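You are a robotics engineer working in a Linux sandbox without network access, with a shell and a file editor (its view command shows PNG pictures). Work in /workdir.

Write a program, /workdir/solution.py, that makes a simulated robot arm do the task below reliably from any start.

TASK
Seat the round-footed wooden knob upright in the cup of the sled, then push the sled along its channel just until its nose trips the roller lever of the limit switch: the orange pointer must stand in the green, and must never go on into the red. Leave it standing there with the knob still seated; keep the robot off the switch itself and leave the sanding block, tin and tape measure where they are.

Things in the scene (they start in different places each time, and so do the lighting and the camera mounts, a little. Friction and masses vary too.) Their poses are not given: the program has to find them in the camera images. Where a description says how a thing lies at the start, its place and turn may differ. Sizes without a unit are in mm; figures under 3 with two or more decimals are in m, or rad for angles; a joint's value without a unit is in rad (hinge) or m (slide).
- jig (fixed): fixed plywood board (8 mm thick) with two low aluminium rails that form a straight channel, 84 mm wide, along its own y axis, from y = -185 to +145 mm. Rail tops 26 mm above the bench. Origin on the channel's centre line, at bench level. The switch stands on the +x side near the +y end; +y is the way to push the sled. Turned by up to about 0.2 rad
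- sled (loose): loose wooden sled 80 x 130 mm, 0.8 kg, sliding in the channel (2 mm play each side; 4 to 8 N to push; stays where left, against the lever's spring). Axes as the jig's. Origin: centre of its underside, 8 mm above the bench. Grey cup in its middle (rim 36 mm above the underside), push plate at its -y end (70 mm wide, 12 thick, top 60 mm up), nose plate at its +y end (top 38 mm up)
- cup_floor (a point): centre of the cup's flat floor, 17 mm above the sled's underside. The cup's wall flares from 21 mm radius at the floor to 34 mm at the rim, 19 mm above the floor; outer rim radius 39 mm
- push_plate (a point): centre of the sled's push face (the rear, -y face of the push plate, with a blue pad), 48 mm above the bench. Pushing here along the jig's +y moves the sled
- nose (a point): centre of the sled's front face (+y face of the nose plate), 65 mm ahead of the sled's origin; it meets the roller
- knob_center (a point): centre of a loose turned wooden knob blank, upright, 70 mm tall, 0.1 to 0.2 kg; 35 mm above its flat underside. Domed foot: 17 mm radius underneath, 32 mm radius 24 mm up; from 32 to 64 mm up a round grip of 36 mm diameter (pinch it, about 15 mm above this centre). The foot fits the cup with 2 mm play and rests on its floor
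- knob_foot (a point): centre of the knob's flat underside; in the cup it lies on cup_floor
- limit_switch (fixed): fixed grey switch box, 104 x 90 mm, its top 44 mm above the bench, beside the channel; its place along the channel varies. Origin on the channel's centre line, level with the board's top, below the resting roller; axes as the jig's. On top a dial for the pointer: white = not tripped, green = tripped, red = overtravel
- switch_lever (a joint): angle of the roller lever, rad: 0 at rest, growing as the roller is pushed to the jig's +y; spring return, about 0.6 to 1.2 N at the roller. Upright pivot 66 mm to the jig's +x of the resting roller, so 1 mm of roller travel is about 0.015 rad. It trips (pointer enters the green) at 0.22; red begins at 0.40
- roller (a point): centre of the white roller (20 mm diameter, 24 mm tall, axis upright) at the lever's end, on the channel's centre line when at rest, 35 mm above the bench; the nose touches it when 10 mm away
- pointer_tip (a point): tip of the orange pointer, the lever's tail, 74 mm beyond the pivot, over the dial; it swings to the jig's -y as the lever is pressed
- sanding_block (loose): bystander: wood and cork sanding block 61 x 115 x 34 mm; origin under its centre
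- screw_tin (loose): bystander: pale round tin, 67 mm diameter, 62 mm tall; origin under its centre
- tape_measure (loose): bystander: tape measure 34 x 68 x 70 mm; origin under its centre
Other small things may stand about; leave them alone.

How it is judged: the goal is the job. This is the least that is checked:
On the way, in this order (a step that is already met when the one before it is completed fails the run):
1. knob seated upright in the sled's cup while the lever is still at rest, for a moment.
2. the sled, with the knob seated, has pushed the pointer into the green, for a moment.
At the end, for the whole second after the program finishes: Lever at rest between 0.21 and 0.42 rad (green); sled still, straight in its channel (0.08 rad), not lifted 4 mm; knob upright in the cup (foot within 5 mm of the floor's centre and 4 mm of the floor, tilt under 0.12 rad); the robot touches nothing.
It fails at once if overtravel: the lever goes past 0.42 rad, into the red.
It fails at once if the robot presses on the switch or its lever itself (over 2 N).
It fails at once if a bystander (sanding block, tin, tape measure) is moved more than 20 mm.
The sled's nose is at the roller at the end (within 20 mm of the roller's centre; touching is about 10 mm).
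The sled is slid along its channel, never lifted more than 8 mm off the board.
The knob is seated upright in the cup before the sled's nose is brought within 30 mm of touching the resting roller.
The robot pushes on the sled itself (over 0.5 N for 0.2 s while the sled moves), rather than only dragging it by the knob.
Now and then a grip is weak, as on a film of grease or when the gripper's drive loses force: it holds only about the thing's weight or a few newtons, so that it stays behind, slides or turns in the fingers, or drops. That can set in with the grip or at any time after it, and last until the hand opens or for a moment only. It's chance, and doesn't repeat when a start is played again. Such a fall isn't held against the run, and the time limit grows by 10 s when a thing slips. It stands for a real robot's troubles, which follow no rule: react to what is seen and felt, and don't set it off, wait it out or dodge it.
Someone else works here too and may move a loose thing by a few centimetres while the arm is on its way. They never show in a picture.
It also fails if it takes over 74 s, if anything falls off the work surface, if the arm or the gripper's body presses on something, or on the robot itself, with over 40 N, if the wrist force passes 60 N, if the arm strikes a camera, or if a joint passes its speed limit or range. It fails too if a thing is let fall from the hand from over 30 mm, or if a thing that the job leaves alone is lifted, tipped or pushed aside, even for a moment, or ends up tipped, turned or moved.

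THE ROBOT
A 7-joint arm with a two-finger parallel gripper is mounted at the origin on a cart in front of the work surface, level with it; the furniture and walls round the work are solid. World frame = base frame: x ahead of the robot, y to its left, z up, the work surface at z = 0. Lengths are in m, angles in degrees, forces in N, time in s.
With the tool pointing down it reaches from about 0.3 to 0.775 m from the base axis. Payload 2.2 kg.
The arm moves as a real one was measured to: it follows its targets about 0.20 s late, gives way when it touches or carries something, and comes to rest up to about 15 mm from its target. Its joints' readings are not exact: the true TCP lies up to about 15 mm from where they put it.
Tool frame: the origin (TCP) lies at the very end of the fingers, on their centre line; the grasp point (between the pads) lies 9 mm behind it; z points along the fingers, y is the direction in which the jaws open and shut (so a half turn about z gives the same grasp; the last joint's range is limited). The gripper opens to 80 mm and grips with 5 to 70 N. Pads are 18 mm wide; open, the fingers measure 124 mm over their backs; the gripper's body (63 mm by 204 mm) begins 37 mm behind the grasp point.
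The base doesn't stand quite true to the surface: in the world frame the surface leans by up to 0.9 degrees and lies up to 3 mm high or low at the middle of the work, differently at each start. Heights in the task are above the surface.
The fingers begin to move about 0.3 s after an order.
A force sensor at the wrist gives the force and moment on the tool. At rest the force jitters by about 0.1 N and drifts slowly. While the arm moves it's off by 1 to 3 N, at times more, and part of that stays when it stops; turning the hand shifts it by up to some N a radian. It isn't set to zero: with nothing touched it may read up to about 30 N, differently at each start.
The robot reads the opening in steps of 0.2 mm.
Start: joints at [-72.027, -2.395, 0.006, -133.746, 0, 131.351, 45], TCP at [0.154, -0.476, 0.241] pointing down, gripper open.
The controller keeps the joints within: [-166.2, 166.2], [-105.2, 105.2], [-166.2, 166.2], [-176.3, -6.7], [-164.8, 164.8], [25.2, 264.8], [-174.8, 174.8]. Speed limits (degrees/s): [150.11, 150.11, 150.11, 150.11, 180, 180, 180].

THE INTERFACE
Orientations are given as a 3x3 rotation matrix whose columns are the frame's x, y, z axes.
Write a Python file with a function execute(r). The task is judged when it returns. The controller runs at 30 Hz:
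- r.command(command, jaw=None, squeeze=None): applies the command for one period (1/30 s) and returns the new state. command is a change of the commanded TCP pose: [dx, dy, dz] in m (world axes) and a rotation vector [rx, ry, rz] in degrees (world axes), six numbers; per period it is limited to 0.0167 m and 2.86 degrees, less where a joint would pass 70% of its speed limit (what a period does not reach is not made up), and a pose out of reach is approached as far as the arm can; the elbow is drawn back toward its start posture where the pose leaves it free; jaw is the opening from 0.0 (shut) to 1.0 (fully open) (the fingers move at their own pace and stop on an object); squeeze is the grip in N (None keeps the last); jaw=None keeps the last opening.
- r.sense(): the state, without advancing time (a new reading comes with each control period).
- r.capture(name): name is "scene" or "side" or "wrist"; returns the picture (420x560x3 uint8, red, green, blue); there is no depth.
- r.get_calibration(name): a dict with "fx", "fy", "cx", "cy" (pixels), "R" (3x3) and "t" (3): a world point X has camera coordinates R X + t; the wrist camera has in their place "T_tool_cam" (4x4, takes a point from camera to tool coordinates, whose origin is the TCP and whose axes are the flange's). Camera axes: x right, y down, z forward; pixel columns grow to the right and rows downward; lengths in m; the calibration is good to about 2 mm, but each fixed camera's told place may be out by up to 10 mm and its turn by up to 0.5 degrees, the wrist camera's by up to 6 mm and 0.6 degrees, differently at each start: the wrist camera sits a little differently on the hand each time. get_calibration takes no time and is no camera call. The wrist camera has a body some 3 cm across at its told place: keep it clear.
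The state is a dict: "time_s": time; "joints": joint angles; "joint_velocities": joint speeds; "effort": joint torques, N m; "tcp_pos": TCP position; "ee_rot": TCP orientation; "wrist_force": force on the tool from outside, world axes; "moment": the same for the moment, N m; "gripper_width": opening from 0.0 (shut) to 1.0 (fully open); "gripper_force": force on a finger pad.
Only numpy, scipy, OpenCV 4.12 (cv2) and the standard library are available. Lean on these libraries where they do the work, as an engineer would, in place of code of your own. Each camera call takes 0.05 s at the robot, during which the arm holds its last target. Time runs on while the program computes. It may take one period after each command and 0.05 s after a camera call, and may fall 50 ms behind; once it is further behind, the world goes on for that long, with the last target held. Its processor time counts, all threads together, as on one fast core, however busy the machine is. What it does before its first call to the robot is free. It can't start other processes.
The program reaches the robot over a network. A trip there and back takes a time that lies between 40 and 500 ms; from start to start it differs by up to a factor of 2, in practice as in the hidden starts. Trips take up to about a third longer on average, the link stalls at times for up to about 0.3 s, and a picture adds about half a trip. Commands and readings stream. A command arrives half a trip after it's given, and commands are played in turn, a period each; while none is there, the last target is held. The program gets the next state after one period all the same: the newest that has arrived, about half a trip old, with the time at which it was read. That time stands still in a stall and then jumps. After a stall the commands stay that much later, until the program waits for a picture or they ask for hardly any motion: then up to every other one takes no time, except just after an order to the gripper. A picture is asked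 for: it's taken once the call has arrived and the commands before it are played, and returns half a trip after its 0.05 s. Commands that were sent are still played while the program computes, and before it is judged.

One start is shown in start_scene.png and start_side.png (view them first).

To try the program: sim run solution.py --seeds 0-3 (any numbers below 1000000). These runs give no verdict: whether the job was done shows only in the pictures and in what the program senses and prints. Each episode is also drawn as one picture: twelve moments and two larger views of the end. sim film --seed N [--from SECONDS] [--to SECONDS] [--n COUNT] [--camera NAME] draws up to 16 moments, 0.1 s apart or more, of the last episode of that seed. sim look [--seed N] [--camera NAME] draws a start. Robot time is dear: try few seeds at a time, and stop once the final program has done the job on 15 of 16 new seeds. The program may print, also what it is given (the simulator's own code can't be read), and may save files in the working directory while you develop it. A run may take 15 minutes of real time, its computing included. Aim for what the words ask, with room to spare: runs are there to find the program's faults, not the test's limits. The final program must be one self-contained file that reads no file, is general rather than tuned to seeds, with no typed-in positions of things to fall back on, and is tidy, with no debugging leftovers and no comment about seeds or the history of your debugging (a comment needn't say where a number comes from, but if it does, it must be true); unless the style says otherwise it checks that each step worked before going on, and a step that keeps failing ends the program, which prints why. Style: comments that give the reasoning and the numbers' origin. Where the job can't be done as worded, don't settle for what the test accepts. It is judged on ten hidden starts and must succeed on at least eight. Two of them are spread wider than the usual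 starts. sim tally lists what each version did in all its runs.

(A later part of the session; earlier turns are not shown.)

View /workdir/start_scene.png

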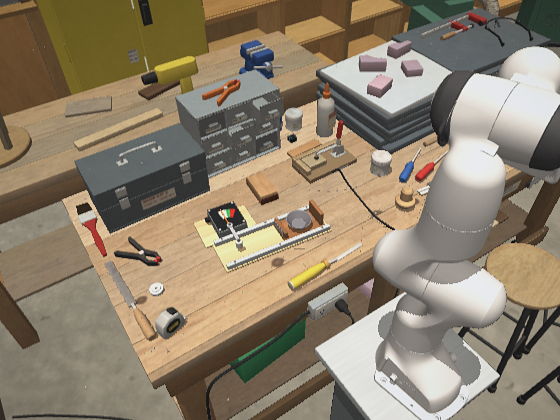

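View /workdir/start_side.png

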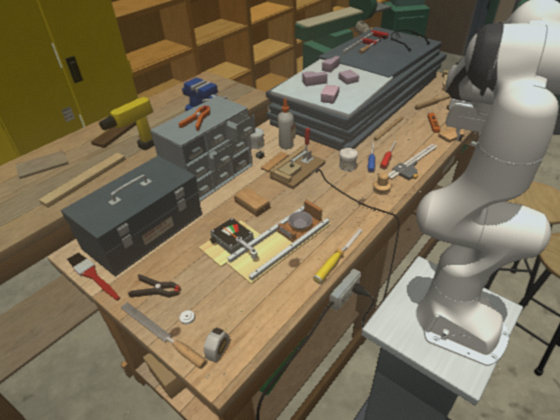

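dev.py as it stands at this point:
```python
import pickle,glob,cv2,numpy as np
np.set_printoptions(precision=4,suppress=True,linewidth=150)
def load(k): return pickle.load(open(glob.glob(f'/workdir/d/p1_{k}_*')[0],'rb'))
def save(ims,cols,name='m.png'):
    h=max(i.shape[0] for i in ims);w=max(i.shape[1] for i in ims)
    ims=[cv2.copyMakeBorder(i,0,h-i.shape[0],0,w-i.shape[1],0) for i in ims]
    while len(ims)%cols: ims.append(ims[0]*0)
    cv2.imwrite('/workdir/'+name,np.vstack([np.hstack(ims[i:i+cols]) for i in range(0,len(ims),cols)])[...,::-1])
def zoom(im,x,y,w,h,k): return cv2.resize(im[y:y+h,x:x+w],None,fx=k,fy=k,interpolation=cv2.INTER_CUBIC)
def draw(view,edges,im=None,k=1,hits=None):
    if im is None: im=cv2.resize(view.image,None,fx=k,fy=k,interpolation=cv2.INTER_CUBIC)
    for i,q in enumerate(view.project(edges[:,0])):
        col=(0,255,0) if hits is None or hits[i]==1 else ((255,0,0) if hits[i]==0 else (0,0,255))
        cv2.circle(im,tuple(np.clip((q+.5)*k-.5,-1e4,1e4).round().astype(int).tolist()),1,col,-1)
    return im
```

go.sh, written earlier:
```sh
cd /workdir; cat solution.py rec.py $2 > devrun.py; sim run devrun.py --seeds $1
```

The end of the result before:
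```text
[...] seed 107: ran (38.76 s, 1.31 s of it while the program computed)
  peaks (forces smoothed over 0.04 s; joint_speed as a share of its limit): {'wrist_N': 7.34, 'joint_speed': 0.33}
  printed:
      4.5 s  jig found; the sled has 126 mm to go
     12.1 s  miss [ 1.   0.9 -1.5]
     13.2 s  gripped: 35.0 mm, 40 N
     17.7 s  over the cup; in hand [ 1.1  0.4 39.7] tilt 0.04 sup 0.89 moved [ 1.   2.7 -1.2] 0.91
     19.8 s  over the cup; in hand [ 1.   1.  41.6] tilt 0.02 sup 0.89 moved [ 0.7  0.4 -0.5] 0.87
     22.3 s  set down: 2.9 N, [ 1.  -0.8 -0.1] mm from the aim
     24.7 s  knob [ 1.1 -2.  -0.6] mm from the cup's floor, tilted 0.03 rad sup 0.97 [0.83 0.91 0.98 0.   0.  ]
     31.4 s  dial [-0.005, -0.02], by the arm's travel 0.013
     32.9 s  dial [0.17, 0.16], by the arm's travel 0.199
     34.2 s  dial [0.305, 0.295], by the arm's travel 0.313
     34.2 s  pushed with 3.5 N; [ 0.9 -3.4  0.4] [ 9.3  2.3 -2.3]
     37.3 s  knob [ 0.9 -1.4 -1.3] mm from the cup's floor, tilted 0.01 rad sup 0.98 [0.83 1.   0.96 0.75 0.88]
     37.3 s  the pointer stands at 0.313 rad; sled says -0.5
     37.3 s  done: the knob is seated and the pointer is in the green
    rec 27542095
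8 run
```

```bash
cd /workdir; cat > drop.py <<'E'

# development only: lets go of the knob once, DROP[seed's camera id] metres short of the cup
DROP={'26964255':.19,'28639752':.11,'29563530':.06,'27474230':.035,'28689197':.085,'27774108':0.015}
_step=Arm.step
_carry=Job.carry_to_cup
def carry(self,knob):
    Arm.job=self; return _carry(self,knob)
Job.carry_to_cup=carry
def step(self,*a,**k):
    job=getattr(Arm,'job',None)
    if job and self.holding and not hasattr(self,'n'):
        d=DROP.get('%08d'%(abs(job.cal['scene']['t'][0])*1e8),.1)
        ahead=self.goals[-6]
        if np.linalg.norm(level(ahead-job.jig.cup))<d: self.n=0
    if hasattr(self,'n') and self.n<=8:
        self.n+=1; self.jaw=.52 if self.n<=8 else 0.
    return _step(self,*a,**k)
Arm.step=step
Job.trip_switch=lambda s:None
E
bash go.sh 100-105 drop.py | grep -v drawn; python3 -c "
from dev import *
ims=[]
for n in ['26964255','28639752','29563530','27474230','28689197','27774108']:
    cal,sh,log=load(n); t=[l[2]['time_s'] for l in log if l[2]['gripper_width']<.3]
    x=[s for s in sh if s[0]=='wrist' and s[2]['time_s']>t[0] and s[2]['gripper_width']>.9]
    ims.append(x[0][1])
save(ims,3)"
```

View /workdir/m.png

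```text
seed 100: ran (17.26 s, 0.65 s of it while the program computed)
  peaks (forces smoothed over 0.04 s; joint_speed as a share of its limit): {'wrist_N': 2.58, 'joint_speed': 0.33}
  printed:
      3.8 s  jig found; the sled has 128 mm to go
     10.5 s  miss [-0.3  1.5 -0.9]
     11.7 s  gripped: 35.2 mm, 40 N
     14.2 s  the knob slipped out of the fingers
     15.8 s  gave up: the knob is not to be seen standing anywhere
    rec 26964255
seed 101: ran (23.57 s, 1.5 s of it while the program computed)
  peaks (forces smoothed over 0.04 s; joint_speed as a share of its limit): {'wrist_N': 2.54, 'joint_speed': 0.33}
  printed:
      4.3 s  jig found; the sled has 125 mm to go
     12.6 s  miss [1.4 1.1 0. ]
     13.7 s  gripped: 35.2 mm, 40 N
     16.8 s  the knob slipped out of the fingers
     20.1 s  the knob is no longer there
     22.1 s  gave up: the knob is not to be seen standing anywhere
    rec 28639752
seed 102: ran (34.0 s, 1.06 s of it while the program computed)
  peaks (forces smoothed over 0.04 s; joint_speed as a share of its limit): {'wrist_N': 3.62, 'joint_speed': 0.33}; upsets: ['knob was moved 26 mm at 6.0 s']
  printed:
      4.4 s  jig found; the sled has 142 mm to go
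     11.7 s  miss [ 1.5  1.4 -0.9]
     13.0 s  gripped: 35.2 mm, 40 N
     16.3 s  the knob slipped out of the fingers
     22.8 s  miss [0.7 2.9 1. ]
     24.7 s  gripped: 35.2 mm, 40 N
     26.4 s  over the cup; in hand [-1.4 -0.1 40.8] tilt 0.05 sup 0.95 moved [-0.8  4.1 -2. ] 1.00
     28.1 s  over the cup; in hand [-1.4 -1.5 39.4] tilt 0.09 sup 0.83 moved [ 0.3  1.2 -0.2] 0.97
     30.2 s  set down: 4.3 N, [-0.1  1.2  0.5] mm from the aim
     32.6 s  knob [-0.9 -2.6  0.1] mm from the cup's floor, tilted 0.04 rad sup 0.91 [0.87 1.   0.96 0.   0.  ]
     32.6 s  done: the knob is seated and the pointer is in the green
    rec 29563530
seed 103: ran (35.51 s, 1.09 s of it while the program computed)
  peaks (forces smoothed over 0.04 s; joint_speed as a share of its limit): {'wrist_N': 8.44, 'joint_speed': 0.33}; upsets: ['knob was moved 18 mm at 6.6 s']
  printed:
      4.6 s  jig found; the sled has 145 mm to go
     12.2 s  miss [ 0.9  2.1 -1. ]
     13.4 s  gripped: 35.2 mm, 40 N
     17.8 s  the knob is not to be seen in the hand
     24.5 s  miss [ 1.4  1.7 -1.1]
     25.7 s  gripped: 35.2 mm, 40 N
     27.5 s  over the cup; in hand [-0.9 -1.2 42.4] tilt 0.04 sup 0.93 moved [ 1.1  2.2 -1.2] 0.97
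     29.2 s  over the cup; in hand [-0.4 -1.  41.6] tilt 0.03 sup 0.95 moved [ 1.   0.7 -0.2] 0.91
     31.6 s  set down: 2.7 N, [ 0.1 -0.1 -0.3] mm from the aim
     34.1 s  knob [-0.1 -1.2 -0.4] mm from the cup's floor, tilted 0.02 rad sup 0.99 [0.84 0.84 0.98 0.   0.  ]
     34.1 s  done: the knob is seated and the pointer is in the green
    rec 27474230
seed 104: ran (19.07 s, 0.85 s of it while the program computed)
  peaks (forces smoothed over 0.04 s; joint_speed as a share of its limit): {'wrist_N': 2.07, 'joint_speed': 0.33}
  printed:
      4.3 s  jig found; the sled has 121 mm to go
     11.4 s  miss [-0.5  2.2 -1.1]
     12.6 s  gripped: 35.0 mm, 40 N
     15.9 s  the knob slipped out of the fingers
     17.6 s  gave up: the knob is not to be seen standing anywhere
    rec 28689197
seed 105: ran (32.74 s, 1.08 s of it while the program computed)
  peaks (forces smoothed over 0.04 s; joint_speed as a share of its limit): {'wrist_N': 7.57, 'joint_speed': 0.33}; upsets: ['knob was moved 29 mm at 6.3 s']
  printed:
      4.4 s  jig found; the sled has 138 mm to go
     11.6 s  miss [ 0.8  1.8 -1.7]
     12.8 s  gripped: 35.0 mm, 40 N
     16.7 s  the knob is not to be seen in the hand
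     22.3 s  miss [ 1.4  2.2 -0.1]
     23.4 s  gripped: 35.2 mm, 40 N
     25.1 s  over the cup; in hand [-0.8 -1.  41.6] tilt 0.04 sup 0.91 moved [-0.2  2.9 -0.4] 0.94
     26.8 s  over the cup; in hand [-0.7 -0.8 40.3] tilt 0.03 sup 0.98 moved [ 0.2  1.  -0.4] 0.91
     29.0 s  set down: 2.5 N, [0.  0.1 0.5] mm from the aim
     31.3 s  knob [-0.6 -0.5  0. ] mm from the cup's floor, tilted 0.02 rad sup 0.96 [0.84 0.75 0.98 0.   0.  ]
     31.3 s  done: the knob is seated and the pointer is in the green
    rec 27774108
6 run
```

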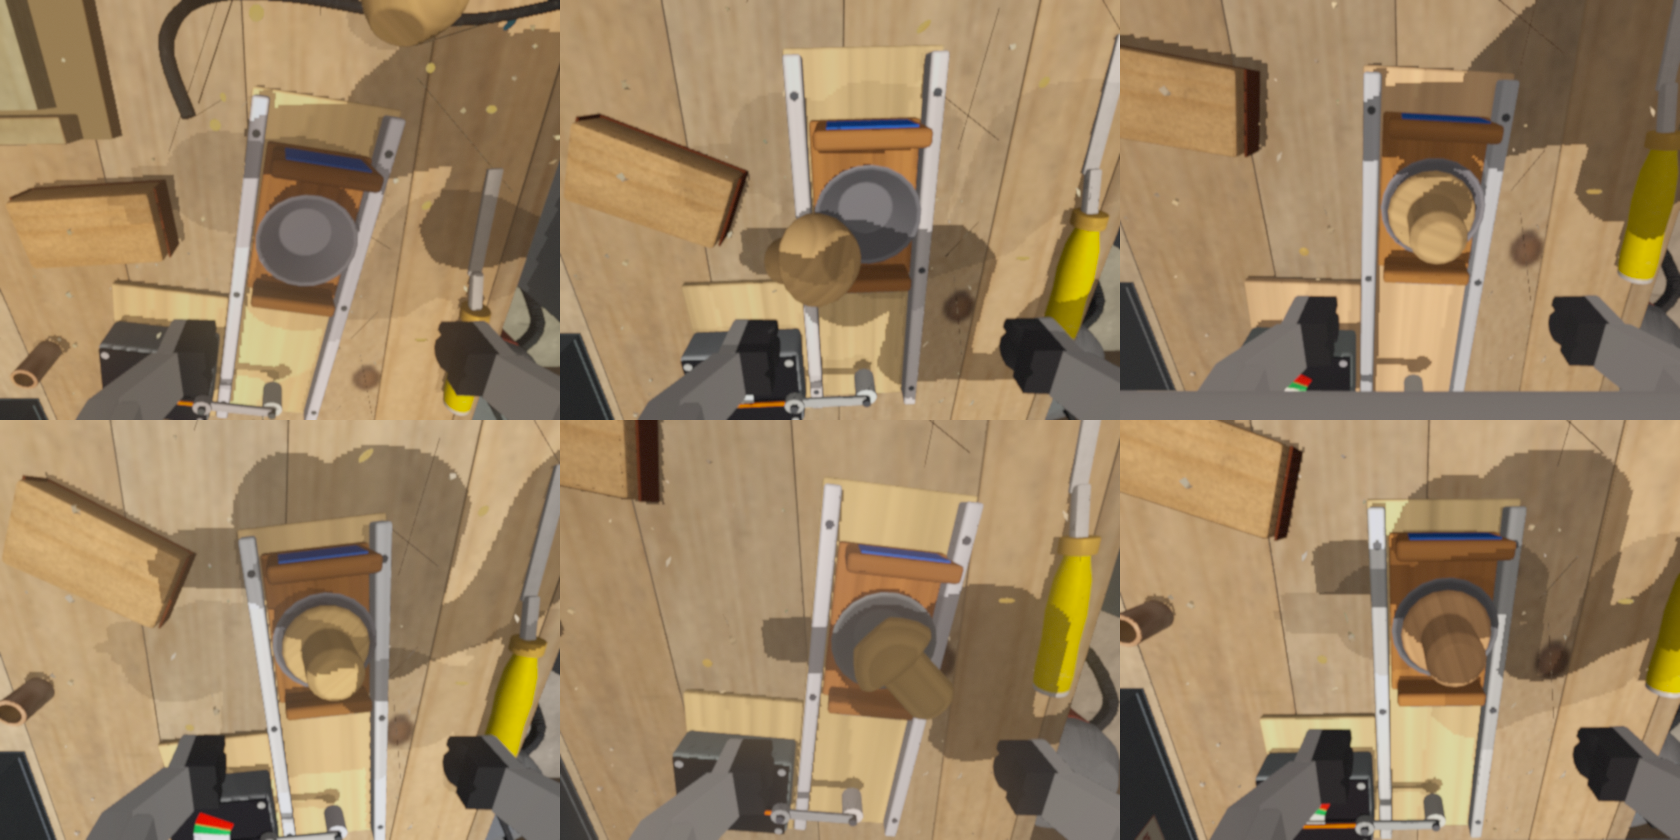

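```bash
cd /workdir; cat > piv.py <<'E'

GRIP=47*MM
def carry(self,knob):
    global SQUEEZE
    arm=self.arm; R0=arm.R; p0=arm.goal
    def show(tag):
        v=self.look(); G=arm.pos-0.009*arm.state['ee_rot'][:,2]; best=None
        for a in np.arange(-1.4,1.41,.2):
            R=turn(a*R0[:,1]); k=Knob(v,G-.056*R[:,2],R,reach=(.004,.004,.004),lean=.15)
            if best is None or k.support>best.support: best=k
        self.say(f"{tag} tilt {best.tilt:.2f} sup {best.support:.2f} w {arm.opening*80:.1f} F {arm.state['gripper_force']:.1f}")
    self.rise(.12)
    arm.move(arm.goal,turn(-1.0*R0[:,1])@R0); show('40 N')
    SQUEEZE=5; arm.hold(.6); show('5 N'); arm.hold(1); show('5 N later')
    SQUEEZE=40; arm.hold(.6); 
    arm.move(level(p0)+(self.bench+.075)*UP); arm.settle(); arm.holding=False; arm.set_jaw(1.); arm.move(level(p0)+.17*UP,R0); self.look(); self.look()
    raise Failure('test over')
Job.carry_to_cup=carry
E
bash go.sh 104-105 piv.py | grep -v drawn; python3 -c "
from dev import *
ims=[]
for n in ['28689197','27774108']:
    cal,sh,log=load(n)
    x=[s[1] for s in sh if s[0]=='wrist' and s[2]['gripper_width']<.6]
    ims+=[x[0],x[-1],sh[-1][1]]
save(ims,3)"
```

View /workdir/m.png

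```text
seed 104: ran (26.62 s, 1.47 s of it while the program computed)
  peaks (forces smoothed over 0.04 s; joint_speed as a share of its limit): {'wrist_N': 2.07, 'joint_speed': 0.36}
  printed:
      4.3 s  jig found; the sled has 121 mm to go
     11.2 s  miss [-0.4  1.9 -0.7]
     12.3 s  gripped: 34.8 mm, 40 N
     15.2 s  40 N tilt 0.94 sup 0.84 w 34.8 F 40.0
     17.0 s  5 N tilt 0.89 sup 0.90 w 35.4 F 5.0
     19.1 s  5 N later tilt 0.91 sup 0.88 w 35.4 F 5.0
     25.2 s  gave up: test over
    rec 28689197
seed 105: ran (27.16 s, 1.31 s of it while the program computed)
  peaks (forces smoothed over 0.04 s; joint_speed as a share of its limit): {'wrist_N': 2.68, 'joint_speed': 0.38}; upsets: ['knob was moved 29 mm at 6.1 s']
  printed:
      4.5 s  jig found; the sled has 138 mm to go
     11.7 s  miss [ 1.5  1.3 -0.5]
     12.8 s  gripped: 35.0 mm, 40 N
     15.7 s  40 N tilt 0.95 sup 0.87 w 34.6 F 40.0
     17.3 s  5 N tilt 0.52 sup 0.62 w 35.2 F 5.0
     19.4 s  5 N later tilt 0.23 sup 0.59 w 35.2 F 5.0
     25.8 s  gave up: test over
    rec 27774108
2 run
```

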